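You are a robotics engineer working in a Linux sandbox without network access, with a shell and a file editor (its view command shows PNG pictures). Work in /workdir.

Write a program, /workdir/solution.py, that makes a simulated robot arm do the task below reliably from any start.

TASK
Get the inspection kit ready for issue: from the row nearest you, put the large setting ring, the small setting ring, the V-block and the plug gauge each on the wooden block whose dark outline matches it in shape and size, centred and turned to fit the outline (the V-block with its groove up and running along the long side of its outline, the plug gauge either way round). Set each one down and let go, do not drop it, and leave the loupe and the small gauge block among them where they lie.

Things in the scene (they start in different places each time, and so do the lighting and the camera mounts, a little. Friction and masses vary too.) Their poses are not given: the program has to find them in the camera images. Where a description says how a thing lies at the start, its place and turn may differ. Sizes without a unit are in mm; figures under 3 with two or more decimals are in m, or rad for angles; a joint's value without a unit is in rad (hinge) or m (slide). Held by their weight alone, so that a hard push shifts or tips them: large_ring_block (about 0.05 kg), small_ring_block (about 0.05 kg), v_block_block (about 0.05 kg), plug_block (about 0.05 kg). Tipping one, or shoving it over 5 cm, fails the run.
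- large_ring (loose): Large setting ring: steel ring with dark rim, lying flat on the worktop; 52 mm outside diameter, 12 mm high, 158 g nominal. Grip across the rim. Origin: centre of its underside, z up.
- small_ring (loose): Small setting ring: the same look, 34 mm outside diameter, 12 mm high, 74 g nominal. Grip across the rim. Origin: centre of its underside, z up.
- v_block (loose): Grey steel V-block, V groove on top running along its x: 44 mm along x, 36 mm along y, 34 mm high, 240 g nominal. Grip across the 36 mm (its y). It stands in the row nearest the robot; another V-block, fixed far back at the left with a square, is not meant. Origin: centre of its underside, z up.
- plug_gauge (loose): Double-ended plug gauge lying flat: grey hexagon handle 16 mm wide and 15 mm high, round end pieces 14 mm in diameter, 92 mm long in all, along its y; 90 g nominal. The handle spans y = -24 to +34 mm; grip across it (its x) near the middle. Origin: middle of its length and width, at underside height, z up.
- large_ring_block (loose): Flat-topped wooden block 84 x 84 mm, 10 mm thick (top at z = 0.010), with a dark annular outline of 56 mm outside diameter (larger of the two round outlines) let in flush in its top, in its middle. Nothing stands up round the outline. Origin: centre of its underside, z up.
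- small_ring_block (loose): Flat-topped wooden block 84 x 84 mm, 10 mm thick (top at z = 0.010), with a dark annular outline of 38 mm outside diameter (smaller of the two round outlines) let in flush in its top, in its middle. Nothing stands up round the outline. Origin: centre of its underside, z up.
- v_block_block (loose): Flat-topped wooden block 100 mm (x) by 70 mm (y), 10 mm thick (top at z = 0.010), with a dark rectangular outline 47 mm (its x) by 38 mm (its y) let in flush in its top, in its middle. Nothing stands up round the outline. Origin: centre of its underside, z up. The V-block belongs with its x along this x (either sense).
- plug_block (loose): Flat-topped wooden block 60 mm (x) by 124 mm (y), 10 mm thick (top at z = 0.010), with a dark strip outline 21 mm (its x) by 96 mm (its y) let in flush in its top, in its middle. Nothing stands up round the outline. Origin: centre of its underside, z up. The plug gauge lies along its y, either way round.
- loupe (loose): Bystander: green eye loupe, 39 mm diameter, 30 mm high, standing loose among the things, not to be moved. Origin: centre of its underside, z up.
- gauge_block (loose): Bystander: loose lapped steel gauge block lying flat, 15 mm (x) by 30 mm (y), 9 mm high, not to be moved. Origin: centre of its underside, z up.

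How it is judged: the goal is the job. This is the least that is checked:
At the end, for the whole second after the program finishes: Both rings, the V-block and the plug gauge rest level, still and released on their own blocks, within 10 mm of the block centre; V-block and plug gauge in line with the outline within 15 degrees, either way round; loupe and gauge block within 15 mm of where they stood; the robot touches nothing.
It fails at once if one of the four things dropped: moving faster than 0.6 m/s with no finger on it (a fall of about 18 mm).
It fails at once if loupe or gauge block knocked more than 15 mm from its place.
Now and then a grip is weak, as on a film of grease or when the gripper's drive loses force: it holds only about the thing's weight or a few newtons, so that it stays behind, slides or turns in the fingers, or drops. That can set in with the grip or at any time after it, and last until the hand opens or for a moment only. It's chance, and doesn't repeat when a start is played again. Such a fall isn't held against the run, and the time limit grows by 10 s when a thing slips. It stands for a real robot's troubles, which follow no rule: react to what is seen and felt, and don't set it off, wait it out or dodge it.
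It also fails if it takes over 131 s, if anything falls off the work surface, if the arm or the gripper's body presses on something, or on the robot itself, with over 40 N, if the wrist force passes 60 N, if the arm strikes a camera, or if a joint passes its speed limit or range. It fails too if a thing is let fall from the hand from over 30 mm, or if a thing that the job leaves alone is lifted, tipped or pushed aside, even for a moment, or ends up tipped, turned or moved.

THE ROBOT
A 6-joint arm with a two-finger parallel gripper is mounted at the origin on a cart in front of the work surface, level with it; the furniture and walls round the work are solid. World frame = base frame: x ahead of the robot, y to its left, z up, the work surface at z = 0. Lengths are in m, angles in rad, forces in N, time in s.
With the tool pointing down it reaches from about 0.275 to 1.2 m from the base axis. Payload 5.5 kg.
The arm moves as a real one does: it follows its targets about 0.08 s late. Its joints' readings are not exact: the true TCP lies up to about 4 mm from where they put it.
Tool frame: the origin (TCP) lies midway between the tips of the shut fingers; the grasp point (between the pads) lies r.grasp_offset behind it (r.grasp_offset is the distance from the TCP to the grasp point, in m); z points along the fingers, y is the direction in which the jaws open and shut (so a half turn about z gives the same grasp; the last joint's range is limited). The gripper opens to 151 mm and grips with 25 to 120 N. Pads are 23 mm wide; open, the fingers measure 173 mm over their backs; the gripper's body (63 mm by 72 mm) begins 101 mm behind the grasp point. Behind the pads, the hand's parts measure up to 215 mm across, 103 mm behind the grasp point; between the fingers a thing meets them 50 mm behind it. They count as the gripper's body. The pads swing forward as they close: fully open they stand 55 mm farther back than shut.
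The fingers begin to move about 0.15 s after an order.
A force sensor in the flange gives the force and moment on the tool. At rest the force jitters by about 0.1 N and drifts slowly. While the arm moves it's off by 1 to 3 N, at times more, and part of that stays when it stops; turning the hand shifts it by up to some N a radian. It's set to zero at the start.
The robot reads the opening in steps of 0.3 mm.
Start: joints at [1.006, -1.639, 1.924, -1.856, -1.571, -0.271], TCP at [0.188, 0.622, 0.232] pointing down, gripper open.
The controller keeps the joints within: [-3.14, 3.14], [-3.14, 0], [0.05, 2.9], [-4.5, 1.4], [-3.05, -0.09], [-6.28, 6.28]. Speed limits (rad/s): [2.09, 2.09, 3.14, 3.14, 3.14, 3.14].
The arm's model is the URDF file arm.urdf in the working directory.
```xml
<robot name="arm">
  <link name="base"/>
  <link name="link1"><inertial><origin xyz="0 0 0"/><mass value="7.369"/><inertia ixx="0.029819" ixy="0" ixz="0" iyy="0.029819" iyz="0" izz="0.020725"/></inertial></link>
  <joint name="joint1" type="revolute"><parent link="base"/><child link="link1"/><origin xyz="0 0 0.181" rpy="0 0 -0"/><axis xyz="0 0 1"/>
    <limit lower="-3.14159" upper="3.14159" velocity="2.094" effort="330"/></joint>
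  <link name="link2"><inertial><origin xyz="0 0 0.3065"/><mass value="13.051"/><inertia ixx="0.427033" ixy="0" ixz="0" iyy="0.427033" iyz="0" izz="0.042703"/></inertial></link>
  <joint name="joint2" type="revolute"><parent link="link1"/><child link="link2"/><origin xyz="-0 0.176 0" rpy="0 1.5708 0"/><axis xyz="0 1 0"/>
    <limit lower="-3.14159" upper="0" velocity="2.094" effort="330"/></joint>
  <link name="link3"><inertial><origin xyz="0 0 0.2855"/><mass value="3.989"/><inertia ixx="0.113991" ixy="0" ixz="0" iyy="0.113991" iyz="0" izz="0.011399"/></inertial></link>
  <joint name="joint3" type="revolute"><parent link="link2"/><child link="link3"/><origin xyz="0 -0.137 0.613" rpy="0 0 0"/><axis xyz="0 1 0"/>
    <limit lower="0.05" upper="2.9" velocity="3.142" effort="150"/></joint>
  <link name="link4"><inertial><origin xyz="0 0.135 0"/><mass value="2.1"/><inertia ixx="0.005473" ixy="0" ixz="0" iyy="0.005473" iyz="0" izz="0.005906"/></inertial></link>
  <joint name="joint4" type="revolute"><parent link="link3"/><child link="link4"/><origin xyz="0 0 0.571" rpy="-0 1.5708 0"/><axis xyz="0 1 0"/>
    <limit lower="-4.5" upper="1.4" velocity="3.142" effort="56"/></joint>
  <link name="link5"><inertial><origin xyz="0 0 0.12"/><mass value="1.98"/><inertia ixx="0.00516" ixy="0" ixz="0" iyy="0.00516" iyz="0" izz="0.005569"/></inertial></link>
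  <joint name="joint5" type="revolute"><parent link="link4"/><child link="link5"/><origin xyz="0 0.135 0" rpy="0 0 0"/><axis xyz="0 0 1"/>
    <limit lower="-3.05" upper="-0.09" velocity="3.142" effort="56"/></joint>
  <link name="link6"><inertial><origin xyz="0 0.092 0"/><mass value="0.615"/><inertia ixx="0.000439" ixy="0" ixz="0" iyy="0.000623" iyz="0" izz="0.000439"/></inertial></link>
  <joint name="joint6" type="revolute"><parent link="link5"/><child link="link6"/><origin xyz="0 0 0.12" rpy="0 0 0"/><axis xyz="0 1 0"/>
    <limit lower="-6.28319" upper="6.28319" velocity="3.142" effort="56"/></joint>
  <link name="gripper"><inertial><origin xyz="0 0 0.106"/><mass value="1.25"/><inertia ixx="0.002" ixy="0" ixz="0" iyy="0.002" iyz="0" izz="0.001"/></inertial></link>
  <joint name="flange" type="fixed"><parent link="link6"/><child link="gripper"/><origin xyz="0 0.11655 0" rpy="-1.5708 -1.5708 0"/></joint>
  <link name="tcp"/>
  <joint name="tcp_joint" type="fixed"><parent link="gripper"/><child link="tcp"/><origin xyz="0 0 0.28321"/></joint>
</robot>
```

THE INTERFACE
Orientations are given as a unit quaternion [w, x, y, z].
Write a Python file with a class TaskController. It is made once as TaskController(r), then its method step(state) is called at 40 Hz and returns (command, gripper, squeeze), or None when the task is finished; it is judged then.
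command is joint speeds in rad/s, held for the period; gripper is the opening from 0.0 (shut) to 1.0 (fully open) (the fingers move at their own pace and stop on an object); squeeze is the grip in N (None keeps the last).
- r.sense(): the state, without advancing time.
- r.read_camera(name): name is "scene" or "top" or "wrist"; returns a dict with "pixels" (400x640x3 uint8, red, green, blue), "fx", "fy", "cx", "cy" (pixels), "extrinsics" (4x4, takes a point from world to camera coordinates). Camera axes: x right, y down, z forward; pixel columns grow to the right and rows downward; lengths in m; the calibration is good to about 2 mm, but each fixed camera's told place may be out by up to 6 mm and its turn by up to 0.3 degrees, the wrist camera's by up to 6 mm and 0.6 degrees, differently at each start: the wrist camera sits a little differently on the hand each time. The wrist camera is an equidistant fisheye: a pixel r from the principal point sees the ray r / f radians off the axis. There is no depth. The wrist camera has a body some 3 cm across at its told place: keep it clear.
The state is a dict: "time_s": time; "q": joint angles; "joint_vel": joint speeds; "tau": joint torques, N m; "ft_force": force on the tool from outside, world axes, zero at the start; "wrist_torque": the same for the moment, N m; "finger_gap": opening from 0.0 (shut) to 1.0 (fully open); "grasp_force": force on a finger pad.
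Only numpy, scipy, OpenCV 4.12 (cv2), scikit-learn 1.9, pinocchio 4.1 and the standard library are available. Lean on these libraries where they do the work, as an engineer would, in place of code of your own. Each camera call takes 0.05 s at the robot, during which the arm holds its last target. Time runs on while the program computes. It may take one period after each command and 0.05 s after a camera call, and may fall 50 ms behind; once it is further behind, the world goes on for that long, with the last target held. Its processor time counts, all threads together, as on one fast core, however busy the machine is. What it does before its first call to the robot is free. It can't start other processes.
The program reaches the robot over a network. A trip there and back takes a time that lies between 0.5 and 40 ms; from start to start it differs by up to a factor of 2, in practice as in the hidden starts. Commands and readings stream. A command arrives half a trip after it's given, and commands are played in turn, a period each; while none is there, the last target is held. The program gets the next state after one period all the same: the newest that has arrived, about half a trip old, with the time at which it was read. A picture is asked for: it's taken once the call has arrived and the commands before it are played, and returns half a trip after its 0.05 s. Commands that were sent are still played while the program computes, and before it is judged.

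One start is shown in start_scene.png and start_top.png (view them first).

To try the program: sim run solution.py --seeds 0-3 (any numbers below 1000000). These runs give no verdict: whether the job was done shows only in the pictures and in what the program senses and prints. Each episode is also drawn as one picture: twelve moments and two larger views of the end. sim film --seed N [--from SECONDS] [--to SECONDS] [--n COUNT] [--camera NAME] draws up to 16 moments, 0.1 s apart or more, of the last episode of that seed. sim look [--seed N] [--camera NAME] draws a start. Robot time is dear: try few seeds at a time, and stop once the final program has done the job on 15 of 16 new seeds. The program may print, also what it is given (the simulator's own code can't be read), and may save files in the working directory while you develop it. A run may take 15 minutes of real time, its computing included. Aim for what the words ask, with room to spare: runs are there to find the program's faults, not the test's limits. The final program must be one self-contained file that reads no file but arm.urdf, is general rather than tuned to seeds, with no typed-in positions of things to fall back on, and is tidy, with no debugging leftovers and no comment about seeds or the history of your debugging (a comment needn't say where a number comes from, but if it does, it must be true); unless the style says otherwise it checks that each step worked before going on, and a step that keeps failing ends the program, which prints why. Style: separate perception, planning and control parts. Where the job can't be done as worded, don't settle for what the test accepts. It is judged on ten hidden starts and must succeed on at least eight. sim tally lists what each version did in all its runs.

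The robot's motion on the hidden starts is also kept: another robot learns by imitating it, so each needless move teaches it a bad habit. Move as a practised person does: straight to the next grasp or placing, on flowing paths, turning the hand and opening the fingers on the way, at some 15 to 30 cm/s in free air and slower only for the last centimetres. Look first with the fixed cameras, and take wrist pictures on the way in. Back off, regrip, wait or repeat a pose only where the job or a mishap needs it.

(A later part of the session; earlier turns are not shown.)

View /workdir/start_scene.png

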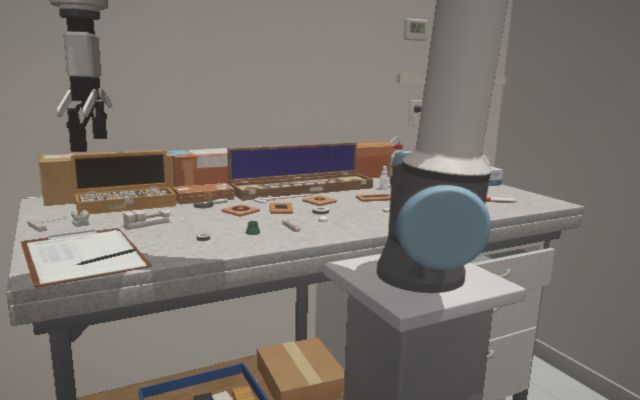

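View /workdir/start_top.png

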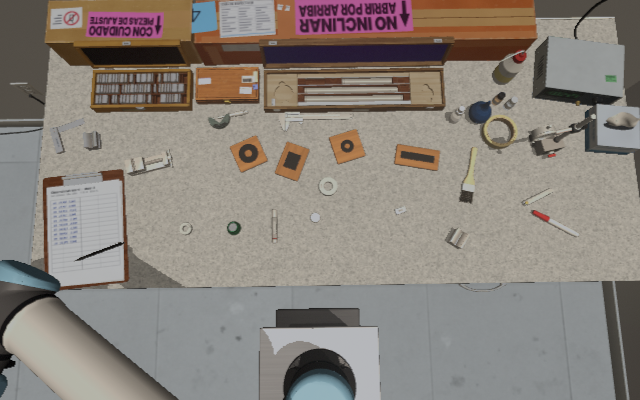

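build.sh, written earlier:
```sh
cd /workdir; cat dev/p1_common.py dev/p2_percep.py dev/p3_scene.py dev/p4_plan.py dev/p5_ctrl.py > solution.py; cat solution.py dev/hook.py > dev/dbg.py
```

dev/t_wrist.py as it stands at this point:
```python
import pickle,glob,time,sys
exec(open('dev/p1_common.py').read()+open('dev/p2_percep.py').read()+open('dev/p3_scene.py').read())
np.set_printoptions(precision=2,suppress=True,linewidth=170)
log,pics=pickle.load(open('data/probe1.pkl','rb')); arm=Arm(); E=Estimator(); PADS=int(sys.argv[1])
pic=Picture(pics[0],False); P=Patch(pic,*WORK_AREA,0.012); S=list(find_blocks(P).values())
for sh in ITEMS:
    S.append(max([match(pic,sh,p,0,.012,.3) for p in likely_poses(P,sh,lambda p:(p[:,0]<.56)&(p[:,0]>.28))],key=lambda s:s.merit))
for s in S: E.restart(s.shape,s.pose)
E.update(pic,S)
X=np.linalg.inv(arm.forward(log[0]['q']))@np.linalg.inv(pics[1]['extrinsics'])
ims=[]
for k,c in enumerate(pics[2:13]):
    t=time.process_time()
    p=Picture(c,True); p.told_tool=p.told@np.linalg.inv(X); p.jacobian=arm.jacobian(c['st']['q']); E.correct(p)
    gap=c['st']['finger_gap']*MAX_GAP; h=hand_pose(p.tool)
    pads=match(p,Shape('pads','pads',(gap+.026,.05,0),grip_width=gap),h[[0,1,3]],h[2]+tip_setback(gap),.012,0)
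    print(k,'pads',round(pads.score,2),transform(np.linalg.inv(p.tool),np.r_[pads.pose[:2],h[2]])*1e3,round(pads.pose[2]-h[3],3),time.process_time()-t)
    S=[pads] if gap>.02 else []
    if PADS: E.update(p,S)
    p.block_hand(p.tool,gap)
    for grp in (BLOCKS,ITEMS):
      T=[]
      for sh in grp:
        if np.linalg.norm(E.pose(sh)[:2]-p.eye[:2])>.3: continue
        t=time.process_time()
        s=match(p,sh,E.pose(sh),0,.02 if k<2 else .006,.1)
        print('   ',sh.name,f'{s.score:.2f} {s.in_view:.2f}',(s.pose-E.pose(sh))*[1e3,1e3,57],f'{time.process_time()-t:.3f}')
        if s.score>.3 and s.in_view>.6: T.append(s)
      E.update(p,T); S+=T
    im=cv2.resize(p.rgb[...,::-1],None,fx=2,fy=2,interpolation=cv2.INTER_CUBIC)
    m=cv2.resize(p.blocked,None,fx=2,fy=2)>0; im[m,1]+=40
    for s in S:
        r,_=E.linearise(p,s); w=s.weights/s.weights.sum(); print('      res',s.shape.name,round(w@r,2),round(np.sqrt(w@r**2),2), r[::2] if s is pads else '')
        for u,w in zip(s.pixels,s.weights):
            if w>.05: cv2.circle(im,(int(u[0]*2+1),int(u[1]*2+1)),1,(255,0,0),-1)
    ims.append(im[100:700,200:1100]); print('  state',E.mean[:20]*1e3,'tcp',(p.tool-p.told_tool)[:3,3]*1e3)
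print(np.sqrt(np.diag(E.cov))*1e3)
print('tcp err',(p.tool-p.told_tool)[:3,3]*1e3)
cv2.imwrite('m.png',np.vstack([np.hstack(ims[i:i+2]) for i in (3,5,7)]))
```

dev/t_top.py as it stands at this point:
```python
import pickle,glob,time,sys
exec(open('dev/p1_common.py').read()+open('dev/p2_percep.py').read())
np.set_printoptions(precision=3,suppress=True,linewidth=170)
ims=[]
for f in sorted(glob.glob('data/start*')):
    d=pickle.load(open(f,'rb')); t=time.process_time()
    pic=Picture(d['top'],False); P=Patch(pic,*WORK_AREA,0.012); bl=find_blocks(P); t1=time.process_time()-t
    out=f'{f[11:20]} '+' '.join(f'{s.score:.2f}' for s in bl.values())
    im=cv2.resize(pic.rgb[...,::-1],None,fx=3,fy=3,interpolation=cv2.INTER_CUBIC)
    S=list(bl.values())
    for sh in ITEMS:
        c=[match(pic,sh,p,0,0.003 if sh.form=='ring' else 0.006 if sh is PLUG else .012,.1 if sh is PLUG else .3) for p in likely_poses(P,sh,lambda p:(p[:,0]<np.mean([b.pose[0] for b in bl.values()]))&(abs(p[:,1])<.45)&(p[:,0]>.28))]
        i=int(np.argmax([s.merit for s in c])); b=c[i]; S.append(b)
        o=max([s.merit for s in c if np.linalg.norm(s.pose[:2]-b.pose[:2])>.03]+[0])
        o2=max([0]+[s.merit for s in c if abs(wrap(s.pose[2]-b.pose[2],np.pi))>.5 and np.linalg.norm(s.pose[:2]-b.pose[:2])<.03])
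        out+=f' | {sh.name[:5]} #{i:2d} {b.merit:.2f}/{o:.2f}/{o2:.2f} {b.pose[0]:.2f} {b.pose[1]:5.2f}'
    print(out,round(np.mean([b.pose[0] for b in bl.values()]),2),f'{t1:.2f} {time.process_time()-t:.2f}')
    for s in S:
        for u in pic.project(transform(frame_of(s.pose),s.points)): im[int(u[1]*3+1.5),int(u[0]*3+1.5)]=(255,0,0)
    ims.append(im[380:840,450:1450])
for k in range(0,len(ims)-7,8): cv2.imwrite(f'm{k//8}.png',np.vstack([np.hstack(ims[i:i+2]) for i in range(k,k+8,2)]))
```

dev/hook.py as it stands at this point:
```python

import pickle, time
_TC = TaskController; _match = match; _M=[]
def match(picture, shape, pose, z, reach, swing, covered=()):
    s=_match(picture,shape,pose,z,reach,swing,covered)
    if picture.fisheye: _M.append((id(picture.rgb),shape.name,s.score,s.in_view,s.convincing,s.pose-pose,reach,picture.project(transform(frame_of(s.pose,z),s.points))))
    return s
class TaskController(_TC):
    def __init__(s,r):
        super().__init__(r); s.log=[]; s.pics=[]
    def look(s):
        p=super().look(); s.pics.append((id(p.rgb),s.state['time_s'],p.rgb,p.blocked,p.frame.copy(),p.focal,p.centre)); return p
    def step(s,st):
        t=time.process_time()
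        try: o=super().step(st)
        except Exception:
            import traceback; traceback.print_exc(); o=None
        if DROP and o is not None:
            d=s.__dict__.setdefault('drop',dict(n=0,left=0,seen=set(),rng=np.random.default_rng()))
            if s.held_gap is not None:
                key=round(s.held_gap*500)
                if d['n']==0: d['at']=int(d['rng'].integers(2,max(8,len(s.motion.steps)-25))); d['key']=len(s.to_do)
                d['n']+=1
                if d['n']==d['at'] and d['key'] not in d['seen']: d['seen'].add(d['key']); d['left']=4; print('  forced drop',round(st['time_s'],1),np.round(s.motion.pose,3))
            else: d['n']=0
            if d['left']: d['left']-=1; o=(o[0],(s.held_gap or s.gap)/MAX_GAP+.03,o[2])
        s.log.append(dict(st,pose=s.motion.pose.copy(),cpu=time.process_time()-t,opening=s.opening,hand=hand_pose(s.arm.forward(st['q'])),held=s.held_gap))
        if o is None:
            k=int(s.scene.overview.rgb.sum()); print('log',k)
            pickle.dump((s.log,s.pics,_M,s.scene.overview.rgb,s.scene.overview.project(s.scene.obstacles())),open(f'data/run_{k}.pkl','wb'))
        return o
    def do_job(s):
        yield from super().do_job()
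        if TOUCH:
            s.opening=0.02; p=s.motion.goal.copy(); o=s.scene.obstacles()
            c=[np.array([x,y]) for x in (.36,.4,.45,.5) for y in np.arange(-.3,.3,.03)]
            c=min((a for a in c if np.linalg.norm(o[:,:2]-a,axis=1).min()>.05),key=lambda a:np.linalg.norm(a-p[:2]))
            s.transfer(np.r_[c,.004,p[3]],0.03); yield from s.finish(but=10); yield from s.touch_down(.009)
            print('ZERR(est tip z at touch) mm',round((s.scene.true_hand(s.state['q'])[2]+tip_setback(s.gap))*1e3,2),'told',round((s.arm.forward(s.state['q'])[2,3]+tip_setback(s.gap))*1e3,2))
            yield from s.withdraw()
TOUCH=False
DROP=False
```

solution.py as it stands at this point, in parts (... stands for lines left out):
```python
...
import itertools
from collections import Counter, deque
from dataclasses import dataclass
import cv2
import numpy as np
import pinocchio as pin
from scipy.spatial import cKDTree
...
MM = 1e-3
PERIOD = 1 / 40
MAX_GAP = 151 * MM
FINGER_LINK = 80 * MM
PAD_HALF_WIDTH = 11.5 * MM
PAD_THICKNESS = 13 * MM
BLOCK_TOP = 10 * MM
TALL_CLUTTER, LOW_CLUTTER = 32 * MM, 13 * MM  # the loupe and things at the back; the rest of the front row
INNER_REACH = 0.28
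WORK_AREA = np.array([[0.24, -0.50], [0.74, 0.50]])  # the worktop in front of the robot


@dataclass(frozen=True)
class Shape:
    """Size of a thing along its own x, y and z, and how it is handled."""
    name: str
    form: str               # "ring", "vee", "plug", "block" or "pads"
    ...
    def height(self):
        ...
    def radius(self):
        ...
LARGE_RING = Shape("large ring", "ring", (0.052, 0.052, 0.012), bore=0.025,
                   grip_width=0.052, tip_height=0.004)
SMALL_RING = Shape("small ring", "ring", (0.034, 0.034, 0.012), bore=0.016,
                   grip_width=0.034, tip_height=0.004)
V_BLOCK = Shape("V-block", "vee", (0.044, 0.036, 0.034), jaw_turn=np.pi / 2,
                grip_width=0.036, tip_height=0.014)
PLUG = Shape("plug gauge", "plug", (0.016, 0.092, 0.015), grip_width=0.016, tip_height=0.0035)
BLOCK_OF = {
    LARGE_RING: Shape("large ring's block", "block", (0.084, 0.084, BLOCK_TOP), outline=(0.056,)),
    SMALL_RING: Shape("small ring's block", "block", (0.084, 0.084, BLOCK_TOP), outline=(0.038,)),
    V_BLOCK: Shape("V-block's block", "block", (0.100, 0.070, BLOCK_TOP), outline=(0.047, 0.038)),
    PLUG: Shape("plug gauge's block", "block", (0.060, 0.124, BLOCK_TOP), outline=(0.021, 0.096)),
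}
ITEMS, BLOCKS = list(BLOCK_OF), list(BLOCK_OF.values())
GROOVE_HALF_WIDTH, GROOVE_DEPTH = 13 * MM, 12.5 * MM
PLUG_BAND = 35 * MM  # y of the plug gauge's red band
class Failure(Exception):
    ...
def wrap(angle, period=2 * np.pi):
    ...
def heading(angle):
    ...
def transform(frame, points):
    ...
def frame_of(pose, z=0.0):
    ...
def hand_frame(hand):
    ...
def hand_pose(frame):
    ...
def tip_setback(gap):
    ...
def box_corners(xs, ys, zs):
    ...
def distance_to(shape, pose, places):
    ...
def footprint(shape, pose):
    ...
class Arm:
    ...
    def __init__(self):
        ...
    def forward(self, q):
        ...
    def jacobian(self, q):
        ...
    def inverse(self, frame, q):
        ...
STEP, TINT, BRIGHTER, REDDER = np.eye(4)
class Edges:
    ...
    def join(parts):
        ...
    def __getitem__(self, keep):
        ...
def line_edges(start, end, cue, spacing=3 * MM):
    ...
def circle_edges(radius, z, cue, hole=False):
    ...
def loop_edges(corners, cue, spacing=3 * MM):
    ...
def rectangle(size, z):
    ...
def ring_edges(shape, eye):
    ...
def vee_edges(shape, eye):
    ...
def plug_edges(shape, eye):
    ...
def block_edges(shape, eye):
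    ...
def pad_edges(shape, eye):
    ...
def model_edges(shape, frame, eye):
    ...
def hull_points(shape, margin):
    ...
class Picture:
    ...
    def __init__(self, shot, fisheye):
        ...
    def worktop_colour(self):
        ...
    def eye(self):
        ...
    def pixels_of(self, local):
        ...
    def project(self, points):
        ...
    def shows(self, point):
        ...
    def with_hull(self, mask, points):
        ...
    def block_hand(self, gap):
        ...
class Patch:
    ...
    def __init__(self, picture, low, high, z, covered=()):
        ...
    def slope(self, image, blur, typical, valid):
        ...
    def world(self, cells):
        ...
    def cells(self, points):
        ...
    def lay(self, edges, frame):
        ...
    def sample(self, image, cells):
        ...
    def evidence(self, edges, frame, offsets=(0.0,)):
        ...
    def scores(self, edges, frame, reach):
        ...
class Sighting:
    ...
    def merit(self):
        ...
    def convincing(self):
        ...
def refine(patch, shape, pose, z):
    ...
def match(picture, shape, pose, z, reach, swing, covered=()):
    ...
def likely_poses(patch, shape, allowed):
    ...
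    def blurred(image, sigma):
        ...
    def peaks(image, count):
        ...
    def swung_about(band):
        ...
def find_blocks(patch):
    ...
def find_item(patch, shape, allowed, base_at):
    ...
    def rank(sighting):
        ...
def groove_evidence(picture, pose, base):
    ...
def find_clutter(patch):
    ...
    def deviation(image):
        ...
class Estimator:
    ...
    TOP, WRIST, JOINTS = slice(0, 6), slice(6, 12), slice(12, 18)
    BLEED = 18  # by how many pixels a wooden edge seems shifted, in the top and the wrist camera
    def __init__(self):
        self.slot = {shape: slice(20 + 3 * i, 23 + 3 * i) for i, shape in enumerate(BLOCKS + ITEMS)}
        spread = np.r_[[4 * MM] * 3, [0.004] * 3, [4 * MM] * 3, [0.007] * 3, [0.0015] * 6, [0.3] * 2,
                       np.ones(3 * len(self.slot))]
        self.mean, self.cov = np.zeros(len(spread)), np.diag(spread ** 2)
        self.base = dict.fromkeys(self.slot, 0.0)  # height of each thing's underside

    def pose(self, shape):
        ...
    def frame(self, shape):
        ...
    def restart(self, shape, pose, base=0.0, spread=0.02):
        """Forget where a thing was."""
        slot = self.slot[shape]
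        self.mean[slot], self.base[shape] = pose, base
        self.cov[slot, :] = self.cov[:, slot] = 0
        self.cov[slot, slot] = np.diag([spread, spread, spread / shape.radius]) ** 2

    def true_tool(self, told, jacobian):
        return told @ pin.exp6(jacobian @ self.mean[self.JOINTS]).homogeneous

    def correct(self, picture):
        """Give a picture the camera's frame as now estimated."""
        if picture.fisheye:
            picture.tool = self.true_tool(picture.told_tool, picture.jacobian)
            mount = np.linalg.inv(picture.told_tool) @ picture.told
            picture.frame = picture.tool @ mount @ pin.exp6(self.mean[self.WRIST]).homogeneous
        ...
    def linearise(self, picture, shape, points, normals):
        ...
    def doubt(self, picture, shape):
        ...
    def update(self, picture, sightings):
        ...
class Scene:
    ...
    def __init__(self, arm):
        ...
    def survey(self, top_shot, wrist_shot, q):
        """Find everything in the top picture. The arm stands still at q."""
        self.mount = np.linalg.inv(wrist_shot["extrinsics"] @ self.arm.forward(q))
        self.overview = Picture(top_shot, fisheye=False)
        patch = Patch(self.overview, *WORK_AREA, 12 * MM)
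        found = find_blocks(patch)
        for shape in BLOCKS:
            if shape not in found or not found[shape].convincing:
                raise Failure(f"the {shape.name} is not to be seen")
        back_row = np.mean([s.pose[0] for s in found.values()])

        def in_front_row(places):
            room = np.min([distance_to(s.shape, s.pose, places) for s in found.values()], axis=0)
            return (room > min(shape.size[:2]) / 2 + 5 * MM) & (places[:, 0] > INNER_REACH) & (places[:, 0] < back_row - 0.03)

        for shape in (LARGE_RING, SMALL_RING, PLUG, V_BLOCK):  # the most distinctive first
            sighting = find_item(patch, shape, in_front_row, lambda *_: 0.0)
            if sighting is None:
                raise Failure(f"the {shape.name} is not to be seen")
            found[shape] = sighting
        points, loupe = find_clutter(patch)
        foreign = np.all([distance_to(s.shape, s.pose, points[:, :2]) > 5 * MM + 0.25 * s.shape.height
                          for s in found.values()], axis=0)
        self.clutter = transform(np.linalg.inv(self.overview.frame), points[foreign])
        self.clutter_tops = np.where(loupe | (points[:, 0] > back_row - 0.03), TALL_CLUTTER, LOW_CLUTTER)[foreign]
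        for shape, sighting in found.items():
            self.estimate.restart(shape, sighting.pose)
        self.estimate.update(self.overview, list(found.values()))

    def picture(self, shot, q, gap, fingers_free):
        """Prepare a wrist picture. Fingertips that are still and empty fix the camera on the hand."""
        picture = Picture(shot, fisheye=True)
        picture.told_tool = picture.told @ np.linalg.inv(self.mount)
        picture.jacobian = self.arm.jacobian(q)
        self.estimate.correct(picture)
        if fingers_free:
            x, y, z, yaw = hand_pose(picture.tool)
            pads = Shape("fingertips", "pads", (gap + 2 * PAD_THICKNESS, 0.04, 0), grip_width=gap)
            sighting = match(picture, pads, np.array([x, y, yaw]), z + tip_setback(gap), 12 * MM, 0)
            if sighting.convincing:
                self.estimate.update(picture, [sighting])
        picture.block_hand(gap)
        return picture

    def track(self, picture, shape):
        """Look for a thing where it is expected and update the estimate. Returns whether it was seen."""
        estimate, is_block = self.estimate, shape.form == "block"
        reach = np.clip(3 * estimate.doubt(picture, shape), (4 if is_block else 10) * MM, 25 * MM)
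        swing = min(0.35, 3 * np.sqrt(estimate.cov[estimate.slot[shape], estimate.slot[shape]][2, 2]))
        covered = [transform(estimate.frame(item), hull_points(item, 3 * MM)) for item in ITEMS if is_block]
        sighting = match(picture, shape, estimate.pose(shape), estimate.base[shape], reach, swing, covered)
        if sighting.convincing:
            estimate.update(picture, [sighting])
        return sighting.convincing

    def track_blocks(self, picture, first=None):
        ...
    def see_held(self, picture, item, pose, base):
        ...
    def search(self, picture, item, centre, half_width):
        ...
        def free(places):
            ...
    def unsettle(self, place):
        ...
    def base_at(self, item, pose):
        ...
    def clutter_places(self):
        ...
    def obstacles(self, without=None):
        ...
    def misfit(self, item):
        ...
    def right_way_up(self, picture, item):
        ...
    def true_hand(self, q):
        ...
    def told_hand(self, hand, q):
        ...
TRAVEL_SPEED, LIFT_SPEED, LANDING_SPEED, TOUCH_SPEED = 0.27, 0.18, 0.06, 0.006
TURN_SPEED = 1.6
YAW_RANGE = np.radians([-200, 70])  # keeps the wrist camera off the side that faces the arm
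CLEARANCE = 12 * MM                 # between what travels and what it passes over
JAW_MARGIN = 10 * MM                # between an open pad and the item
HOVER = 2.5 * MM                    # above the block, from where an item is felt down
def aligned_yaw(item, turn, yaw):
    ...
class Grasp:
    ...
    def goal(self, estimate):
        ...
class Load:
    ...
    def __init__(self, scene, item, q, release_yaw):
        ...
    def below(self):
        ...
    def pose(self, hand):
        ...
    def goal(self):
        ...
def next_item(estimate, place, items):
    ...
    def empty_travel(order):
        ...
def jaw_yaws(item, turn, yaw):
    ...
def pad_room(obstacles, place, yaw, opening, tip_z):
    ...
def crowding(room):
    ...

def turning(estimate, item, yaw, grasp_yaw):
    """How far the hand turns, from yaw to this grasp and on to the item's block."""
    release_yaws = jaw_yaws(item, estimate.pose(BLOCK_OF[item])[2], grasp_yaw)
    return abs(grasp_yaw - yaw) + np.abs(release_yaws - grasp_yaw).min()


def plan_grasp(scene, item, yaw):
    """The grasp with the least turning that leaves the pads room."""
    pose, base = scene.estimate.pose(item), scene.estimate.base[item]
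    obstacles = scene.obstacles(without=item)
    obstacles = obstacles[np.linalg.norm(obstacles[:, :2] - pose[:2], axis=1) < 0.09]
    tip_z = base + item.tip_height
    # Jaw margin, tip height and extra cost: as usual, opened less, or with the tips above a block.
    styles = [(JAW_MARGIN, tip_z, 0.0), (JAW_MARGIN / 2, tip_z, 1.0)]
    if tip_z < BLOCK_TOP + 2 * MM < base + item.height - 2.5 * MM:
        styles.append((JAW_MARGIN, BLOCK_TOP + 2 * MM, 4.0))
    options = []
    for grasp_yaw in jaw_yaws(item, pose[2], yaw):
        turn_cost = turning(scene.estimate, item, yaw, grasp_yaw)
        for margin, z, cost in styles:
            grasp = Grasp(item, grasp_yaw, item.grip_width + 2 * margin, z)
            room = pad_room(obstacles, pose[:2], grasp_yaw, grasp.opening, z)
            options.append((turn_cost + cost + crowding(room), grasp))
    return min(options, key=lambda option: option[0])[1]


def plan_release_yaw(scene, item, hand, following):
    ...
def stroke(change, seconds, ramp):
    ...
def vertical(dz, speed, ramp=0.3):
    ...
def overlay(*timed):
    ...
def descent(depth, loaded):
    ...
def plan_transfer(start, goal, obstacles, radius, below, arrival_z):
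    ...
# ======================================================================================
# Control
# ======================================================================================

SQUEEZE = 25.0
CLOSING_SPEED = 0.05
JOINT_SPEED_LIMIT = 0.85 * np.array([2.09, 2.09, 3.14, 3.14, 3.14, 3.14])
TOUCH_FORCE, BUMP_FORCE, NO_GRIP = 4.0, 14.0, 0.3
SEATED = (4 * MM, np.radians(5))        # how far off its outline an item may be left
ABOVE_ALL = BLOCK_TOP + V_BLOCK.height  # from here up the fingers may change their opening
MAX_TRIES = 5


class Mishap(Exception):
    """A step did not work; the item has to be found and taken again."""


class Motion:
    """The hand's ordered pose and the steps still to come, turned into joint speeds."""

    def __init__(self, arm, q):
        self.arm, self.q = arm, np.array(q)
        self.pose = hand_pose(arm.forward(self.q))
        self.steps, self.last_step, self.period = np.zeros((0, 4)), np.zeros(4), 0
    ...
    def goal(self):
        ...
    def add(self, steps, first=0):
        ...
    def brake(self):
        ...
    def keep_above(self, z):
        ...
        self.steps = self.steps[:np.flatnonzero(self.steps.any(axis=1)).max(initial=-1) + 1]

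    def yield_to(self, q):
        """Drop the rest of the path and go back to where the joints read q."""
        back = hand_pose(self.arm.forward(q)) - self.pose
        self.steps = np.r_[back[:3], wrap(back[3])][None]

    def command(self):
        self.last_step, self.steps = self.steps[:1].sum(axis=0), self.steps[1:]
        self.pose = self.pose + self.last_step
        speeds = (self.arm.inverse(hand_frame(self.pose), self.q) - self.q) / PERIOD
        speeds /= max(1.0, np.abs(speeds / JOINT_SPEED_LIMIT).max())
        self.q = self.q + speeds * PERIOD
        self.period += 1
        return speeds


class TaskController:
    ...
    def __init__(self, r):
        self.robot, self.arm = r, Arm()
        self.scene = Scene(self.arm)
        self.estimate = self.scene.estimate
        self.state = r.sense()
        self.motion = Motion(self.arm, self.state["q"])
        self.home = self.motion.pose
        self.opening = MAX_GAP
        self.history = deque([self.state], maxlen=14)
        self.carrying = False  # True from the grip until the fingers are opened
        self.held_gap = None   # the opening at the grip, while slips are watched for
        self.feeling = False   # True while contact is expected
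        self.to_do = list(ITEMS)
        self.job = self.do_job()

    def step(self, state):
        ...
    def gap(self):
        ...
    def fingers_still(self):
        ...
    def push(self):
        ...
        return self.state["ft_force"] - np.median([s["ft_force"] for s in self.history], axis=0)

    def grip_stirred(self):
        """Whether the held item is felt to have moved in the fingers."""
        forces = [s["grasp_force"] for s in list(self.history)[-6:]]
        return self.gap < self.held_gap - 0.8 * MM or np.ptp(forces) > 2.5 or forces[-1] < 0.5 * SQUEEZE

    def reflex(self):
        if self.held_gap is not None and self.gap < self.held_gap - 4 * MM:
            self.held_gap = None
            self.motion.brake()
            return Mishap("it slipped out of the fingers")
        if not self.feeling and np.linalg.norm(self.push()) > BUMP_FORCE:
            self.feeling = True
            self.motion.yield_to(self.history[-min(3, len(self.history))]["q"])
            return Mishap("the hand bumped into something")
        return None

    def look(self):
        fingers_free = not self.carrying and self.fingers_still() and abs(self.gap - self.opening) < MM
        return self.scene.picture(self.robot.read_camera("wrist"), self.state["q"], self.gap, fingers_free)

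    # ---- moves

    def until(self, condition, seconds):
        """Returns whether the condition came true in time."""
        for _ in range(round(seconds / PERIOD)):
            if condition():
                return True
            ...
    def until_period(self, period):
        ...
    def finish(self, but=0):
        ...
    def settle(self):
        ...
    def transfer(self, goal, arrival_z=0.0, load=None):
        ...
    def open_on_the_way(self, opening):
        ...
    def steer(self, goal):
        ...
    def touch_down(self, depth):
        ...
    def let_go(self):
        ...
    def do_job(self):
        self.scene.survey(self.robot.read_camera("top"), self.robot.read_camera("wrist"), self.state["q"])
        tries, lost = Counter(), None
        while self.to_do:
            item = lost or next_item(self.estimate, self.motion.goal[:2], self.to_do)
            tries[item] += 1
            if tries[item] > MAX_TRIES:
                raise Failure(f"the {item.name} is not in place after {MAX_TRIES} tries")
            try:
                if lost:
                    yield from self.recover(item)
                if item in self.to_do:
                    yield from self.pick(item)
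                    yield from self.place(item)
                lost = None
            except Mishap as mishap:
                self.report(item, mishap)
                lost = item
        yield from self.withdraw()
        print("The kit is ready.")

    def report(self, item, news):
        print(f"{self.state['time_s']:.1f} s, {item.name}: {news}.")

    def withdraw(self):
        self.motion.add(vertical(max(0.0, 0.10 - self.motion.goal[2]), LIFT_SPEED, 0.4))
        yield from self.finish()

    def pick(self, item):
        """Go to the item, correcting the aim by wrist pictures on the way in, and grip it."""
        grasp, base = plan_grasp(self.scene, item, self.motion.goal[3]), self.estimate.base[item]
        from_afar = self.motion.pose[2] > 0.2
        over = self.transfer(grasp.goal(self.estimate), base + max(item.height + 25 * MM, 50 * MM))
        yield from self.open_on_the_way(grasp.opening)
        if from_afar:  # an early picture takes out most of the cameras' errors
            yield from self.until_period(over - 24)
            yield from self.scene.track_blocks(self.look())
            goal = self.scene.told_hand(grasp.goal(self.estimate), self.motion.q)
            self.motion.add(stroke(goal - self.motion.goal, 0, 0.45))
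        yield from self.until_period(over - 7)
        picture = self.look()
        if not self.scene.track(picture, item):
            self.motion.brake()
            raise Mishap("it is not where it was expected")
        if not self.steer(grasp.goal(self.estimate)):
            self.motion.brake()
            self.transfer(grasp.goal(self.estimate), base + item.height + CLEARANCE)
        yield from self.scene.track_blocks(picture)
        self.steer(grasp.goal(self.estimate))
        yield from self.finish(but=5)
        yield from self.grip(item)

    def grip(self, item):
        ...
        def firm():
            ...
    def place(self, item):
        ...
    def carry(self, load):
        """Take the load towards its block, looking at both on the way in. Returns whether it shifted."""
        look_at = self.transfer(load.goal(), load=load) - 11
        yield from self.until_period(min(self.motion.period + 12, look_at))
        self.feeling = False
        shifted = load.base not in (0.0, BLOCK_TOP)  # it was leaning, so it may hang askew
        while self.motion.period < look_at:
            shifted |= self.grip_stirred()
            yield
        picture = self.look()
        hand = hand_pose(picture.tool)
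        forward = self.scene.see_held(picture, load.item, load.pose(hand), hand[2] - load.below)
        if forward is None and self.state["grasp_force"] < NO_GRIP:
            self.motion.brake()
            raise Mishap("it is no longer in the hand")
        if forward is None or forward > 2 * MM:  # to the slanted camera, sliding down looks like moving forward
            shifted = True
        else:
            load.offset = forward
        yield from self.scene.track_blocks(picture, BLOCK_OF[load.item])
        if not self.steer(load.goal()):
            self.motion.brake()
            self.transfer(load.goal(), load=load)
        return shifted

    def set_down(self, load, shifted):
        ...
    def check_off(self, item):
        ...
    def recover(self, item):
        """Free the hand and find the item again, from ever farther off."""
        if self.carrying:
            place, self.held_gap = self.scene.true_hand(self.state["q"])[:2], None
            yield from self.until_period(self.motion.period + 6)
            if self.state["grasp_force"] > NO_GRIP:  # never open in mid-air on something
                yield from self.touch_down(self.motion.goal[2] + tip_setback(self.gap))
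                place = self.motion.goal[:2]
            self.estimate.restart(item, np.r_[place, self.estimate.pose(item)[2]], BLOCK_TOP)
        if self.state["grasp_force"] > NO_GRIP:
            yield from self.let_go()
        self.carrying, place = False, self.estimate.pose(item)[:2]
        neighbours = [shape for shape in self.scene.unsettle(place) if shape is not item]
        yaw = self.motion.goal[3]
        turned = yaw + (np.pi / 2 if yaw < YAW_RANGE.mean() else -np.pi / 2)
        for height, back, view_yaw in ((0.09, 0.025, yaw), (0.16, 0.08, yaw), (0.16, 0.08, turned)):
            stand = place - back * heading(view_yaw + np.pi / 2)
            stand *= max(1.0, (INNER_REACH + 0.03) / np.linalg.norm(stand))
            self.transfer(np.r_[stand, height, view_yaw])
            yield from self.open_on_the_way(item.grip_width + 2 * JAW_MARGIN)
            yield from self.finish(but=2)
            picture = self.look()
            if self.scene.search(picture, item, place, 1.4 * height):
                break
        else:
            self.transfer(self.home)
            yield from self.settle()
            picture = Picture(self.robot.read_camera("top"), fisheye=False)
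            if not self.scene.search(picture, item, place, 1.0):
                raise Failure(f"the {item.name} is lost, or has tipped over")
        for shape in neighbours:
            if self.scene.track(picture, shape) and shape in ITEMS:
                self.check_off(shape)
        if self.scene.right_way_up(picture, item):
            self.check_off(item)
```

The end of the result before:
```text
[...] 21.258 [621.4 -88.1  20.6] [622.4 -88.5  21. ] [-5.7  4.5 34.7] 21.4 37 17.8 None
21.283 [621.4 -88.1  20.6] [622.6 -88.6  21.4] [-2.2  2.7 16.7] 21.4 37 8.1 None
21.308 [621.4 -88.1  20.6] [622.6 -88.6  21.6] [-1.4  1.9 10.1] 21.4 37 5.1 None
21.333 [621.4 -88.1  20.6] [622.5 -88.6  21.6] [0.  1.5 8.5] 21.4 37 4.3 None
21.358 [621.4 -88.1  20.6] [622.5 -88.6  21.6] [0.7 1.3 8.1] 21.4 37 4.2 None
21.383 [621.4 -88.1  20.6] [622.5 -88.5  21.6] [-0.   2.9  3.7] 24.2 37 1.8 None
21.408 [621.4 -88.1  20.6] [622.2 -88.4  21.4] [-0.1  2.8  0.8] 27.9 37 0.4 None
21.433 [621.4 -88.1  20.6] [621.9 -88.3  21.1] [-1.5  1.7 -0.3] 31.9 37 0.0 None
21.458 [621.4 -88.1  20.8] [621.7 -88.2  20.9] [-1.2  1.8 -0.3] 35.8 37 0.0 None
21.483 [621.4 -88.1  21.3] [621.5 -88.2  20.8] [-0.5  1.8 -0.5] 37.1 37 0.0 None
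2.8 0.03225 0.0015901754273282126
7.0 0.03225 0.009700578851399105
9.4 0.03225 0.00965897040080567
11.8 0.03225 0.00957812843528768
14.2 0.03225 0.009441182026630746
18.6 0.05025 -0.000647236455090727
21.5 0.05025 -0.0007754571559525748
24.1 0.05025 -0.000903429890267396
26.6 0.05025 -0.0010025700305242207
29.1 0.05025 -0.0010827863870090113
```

```bash
cd /workdir; python3 - <<'E'
s=open('dev/p3_scene.py').read()
s=s.replace("# height of each thing's underside\n","# height of each thing's underside\n        self.landmarks = set()  # things known to lie flat, by which the cameras may be corrected\n")
s=s.replace("        self.cov[slot, slot] = np.diag([spread, spread, spread / shape.radius]) ** 2\n",'''        self.cov[slot, slot] = np.diag([spread, spread, spread / shape.radius]) ** 2
        if shape.form != "block":
            self.landmarks.discard(shape)

    def trust_height(self, jacobian, spread):
        """Take it that the joints tell the height of a tool that points down to within this spread."""
        row = np.zeros(len(self.mean))
        row[self.JOINTS] = jacobian[2]
        gain = self.cov @ row
        self.cov -= np.outer(gain, gain) / (row @ gain + spread ** 2)
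''')
s=s.replace('''        self.estimate.update(self.overview, list(found.values()))
''','''        self.estimate.landmarks = set(found)
        self.estimate.update(self.overview, list(found.values()))
        for shape in (min(ITEMS, key=lambda s: found[s].pose[0]), max(BLOCKS, key=lambda s: found[s].pose[0])):
            above = self.arm.inverse(hand_frame(np.r_[found[shape].pose[:2], 0.05, 0]), q)
            self.estimate.trust_height(self.arm.jacobian(above), HEIGHT_ERROR)
''')
s=s.replace('''        if sighting.convincing:
            estimate.update(picture, [sighting])
''','''        if sighting.convincing and shape in estimate.landmarks:
            estimate.update(picture, [sighting])
        elif sighting.convincing:
            estimate.restart(shape, sighting.pose, sighting.base, 3 * MM)
''')
s=s.replace("            return (room > min(shape.size[:2]) / 2 + 5 * MM) & (places[:, 0] > INNER_REACH) & (places[:, 0] < back_row - 0.03)","            in_row = (places[:, 0] > INNER_REACH) & (places[:, 0] < row_end)\n            return in_row & (room > min(shape.size[:2]) / 2 + 5 * MM)").replace("back_row = np.mean([s.pose[0] for s in found.values()])","row_end = np.mean([s.pose[0] for s in found.values()]) - 0.03").replace("back_row - 0.03","row_end")
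open('dev/p3_scene.py','w').write(s)
s=open('dev/p1_common.py').read()
s=s.replace("INNER_REACH = 0.28\n","INNER_REACH = 0.28\nHEIGHT_ERROR = 0.5 * MM  # the joint readings err far less in the TCP's height than sideways\n")
open('dev/p1_common.py','w').write(s)
s=open('dev/p4_plan.py').read()
s=s.replace("def plan_grasp(scene, item, yaw):","def plan_grasp(scene, item, yaw, higher=0.0):").replace("tip_z = base + item.tip_height\n","tip_z = base + item.tip_height + higher\n")
s=s.replace("    if tip_z < BLOCK_TOP + 2 * MM < base + item.height - 2.5 * MM:\n        styles.append((JAW_MARGIN, BLOCK_TOP + 2 * MM, 4.0))","    over_block = BLOCK_TOP + 2.5 * MM + higher\n    if tip_z < over_block < base + item.height - 2 * MM:\n        styles.append((JAW_MARGIN, over_block, 4.0))")
open('dev/p4_plan.py','w').write(s)
s=open('dev/p5_ctrl.py').read()
s=s.replace("4.0, 14.0, 0.3","4.0, 14.0, 0.1")
s=s.replace('''class Motion:''','''class Bump(Mishap):
    """The hand met something where there should have been room."""


class Motion:''')
s=s.replace('''    def command(self):''','''    def recoil(self, q, rise):
        """Brake, and go up at once from the height at which the joints read q."""
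        jump = self.arm.forward(q)[2, 3] - self.pose[2]
        self.brake()
        self.steps[:, 2] = 0
        self.steps[0, 2] = max(jump, 0)
        self.add(stroke((0, 0, rise, 0), 0.1, 0.05))

    def command(self):''')
a=s.index("    def reflex"); b=s.index("    def look")
s=s[:a]+'''    def reflex(self):
        """React at once to a lost load or an unexpected force. Returns the Mishap, if any."""
        if self.held_gap is not None:
            empty = max(s["grasp_force"] for s in list(self.history)[-2:]) < NO_GRIP
            if empty or self.gap < self.held_gap - 4 * MM:
                self.held_gap = None
                self.motion.recoil(self.state["q"], 12 * MM)  # the fingers close over where it falls
                return Mishap("it slipped out of the fingers")
        limit = BUMP_FORCE * (2 if self.feeling else 1)
        if self.motion.period > self.last_bump + 16 and np.linalg.norm(self.push()) > limit:
            self.last_bump, self.feeling = self.motion.period, True
            self.motion.yield_to(self.history[-3]["q"])
            self.motion.add(stroke((0, 0, 3 * MM, 0), 0.05, 0.05))
            return Bump("the hand bumped into something")
        return None

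'''+s[b:]
s=s.replace("        self.to_do = list(ITEMS)\n","        self.last_bump = 0     # period\n        self.to_do = list(ITEMS)\n")
s=s.replace("tries, lost = Counter(), None","tries, bumps, lost = Counter(), Counter(), None").replace("self.pick(item)\n","self.pick(item, higher=min(bumps[item], 2) * 2 * MM)\n").replace("                lost = item\n","                bumps[item] += isinstance(mishap, Bump)\n                lost = item\n")
s=s.replace("def pick(self, item):","def pick(self, item, higher):").replace("self.motion.goal[3]), self.estimate.base[item]","self.motion.goal[3], higher), self.estimate.base[item]")
s=s.replace('''        if forward is None and self.state["grasp_force"] < NO_GRIP:
            self.motion.brake()
            raise Mishap("it is no longer in the hand")
''','')
s=s.replace("item, place, 1.0)","item, place, 0.25)").replace("self.motion.period + 6)","self.motion.period + 10)")
open('dev/p5_ctrl.py','w').write(s)
E
sh dev/build.sh; awk 'length>120{print FILENAME": "FNR": "$0}' solution.py; sed 's/^DROP=False/DROP=True/; s/len(s.motion.steps)-25/len(s.motion.steps)-12/; s/integers(2,max(8,/integers(max(2,len(s.motion.steps)-45),max(8,/' dev/dbg.py > dev/drop.py; sim run dev/drop.py --seeds 8-10
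```

```text
seed 8: ran (33.77 s, 0.44 s of it while the program computed)
  peaks (forces smoothed over 0.04 s; joint_speed as a share of its limit): {'wrist_N': 9.3, 'joint_speed': 0.52}
  printed:
      forced drop 5.0 [ 0.522 -0.132  0.056 -0.035]
    5.3 s, plug gauge: it slipped out of the fingers.
    9.3 s, plug gauge: in place, seen 1.1 mm and 0.2 degrees off.
      forced drop 12.9 [ 0.53  -0.104  0.046  0.111]
    13.1 s, small ring: it slipped out of the fingers.
    17.2 s, small ring: in place, seen 0.4 mm and 0.0 degrees off.
      forced drop 20.6 [ 0.531 -0.02   0.041 -0.675]
    20.8 s, large ring: it slipped out of the fingers.
    26.0 s, large ring: in place, seen 0.3 mm and 0.0 degrees off.
      forced drop 29.3 [ 0.615  0.222  0.042 -1.759]
    29.5 s, V-block: it slipped out of the fingers.
    31.9 s, V-block: in place, seen 1.1 mm and 3.4 degrees off.
    The kit is ready.
    log 102736315
seed 9: ran (30.4 s, 0.5 s of it while the program computed)
  peaks (forces smoothed over 0.04 s; joint_speed as a share of its limit): {'wrist_N': 8.2, 'joint_speed': 0.27}
  printed:
      forced drop 6.1 [ 0.623 -0.306  0.037  0.262]
    6.3 s, large ring: it slipped out of the fingers.
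    7.3 s, large ring: in place, seen 2.8 mm and 0.0 degrees off.
      forced drop 10.8 [0.561 0.034 0.035 0.229]
    11.1 s, plug gauge: it slipped out of the fingers.
    15.0 s, plug gauge: in place, seen 0.7 mm and 0.1 degrees off.
      forced drop 18.0 [ 0.574 -0.085  0.031  0.626]
    18.2 s, small ring: it slipped out of the fingers.
    22.2 s, small ring: in place, seen 0.4 mm and 0.0 degrees off.
      forced drop 25.8 [0.58  0.299 0.054 1.205]
    26.0 s, V-block: it slipped out of the fingers.
    28.5 s, V-block: in place, seen 1.1 mm and 1.4 degrees off.
    The kit is ready.
    log 101768714
seed 10: ran (22.45 s, 0.51 s of it while the program computed)
  peaks (forces smoothed over 0.04 s; joint_speed as a share of its limit): {'wrist_N': 7.85, 'joint_speed': 0.31}
  printed:
      forced drop 4.0 [0.52  0.233 0.031 0.063]
    4.3 s, small ring: it slipped out of the fingers.
    8.3 s, small ring: in place, seen 0.4 mm and 0.0 degrees off.
      forced drop 11.1 [0.521 0.264 0.044 0.276]
    11.3 s, plug gauge: it slipped out of the fingers.
    13.6 s, plug gauge: the fingers closed to 9 mm.
    16.1 s, plug gauge: the fingers closed to 9 mm.
    18.6 s, plug gauge: the fingers closed to 9 mm.
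    21.1 s, plug gauge: the fingers closed to 9 mm.
    Stopped: the plug gauge is not in place after 5 tries.
    log 107569077
seed 8 drawn, picture: /workdir/pics/film_54_8.png
seed 9 drawn, picture: /workdir/pics/film_54_9.png
seed 10 drawn, picture: /workdir/pics/film_54_10.png
3 run
```

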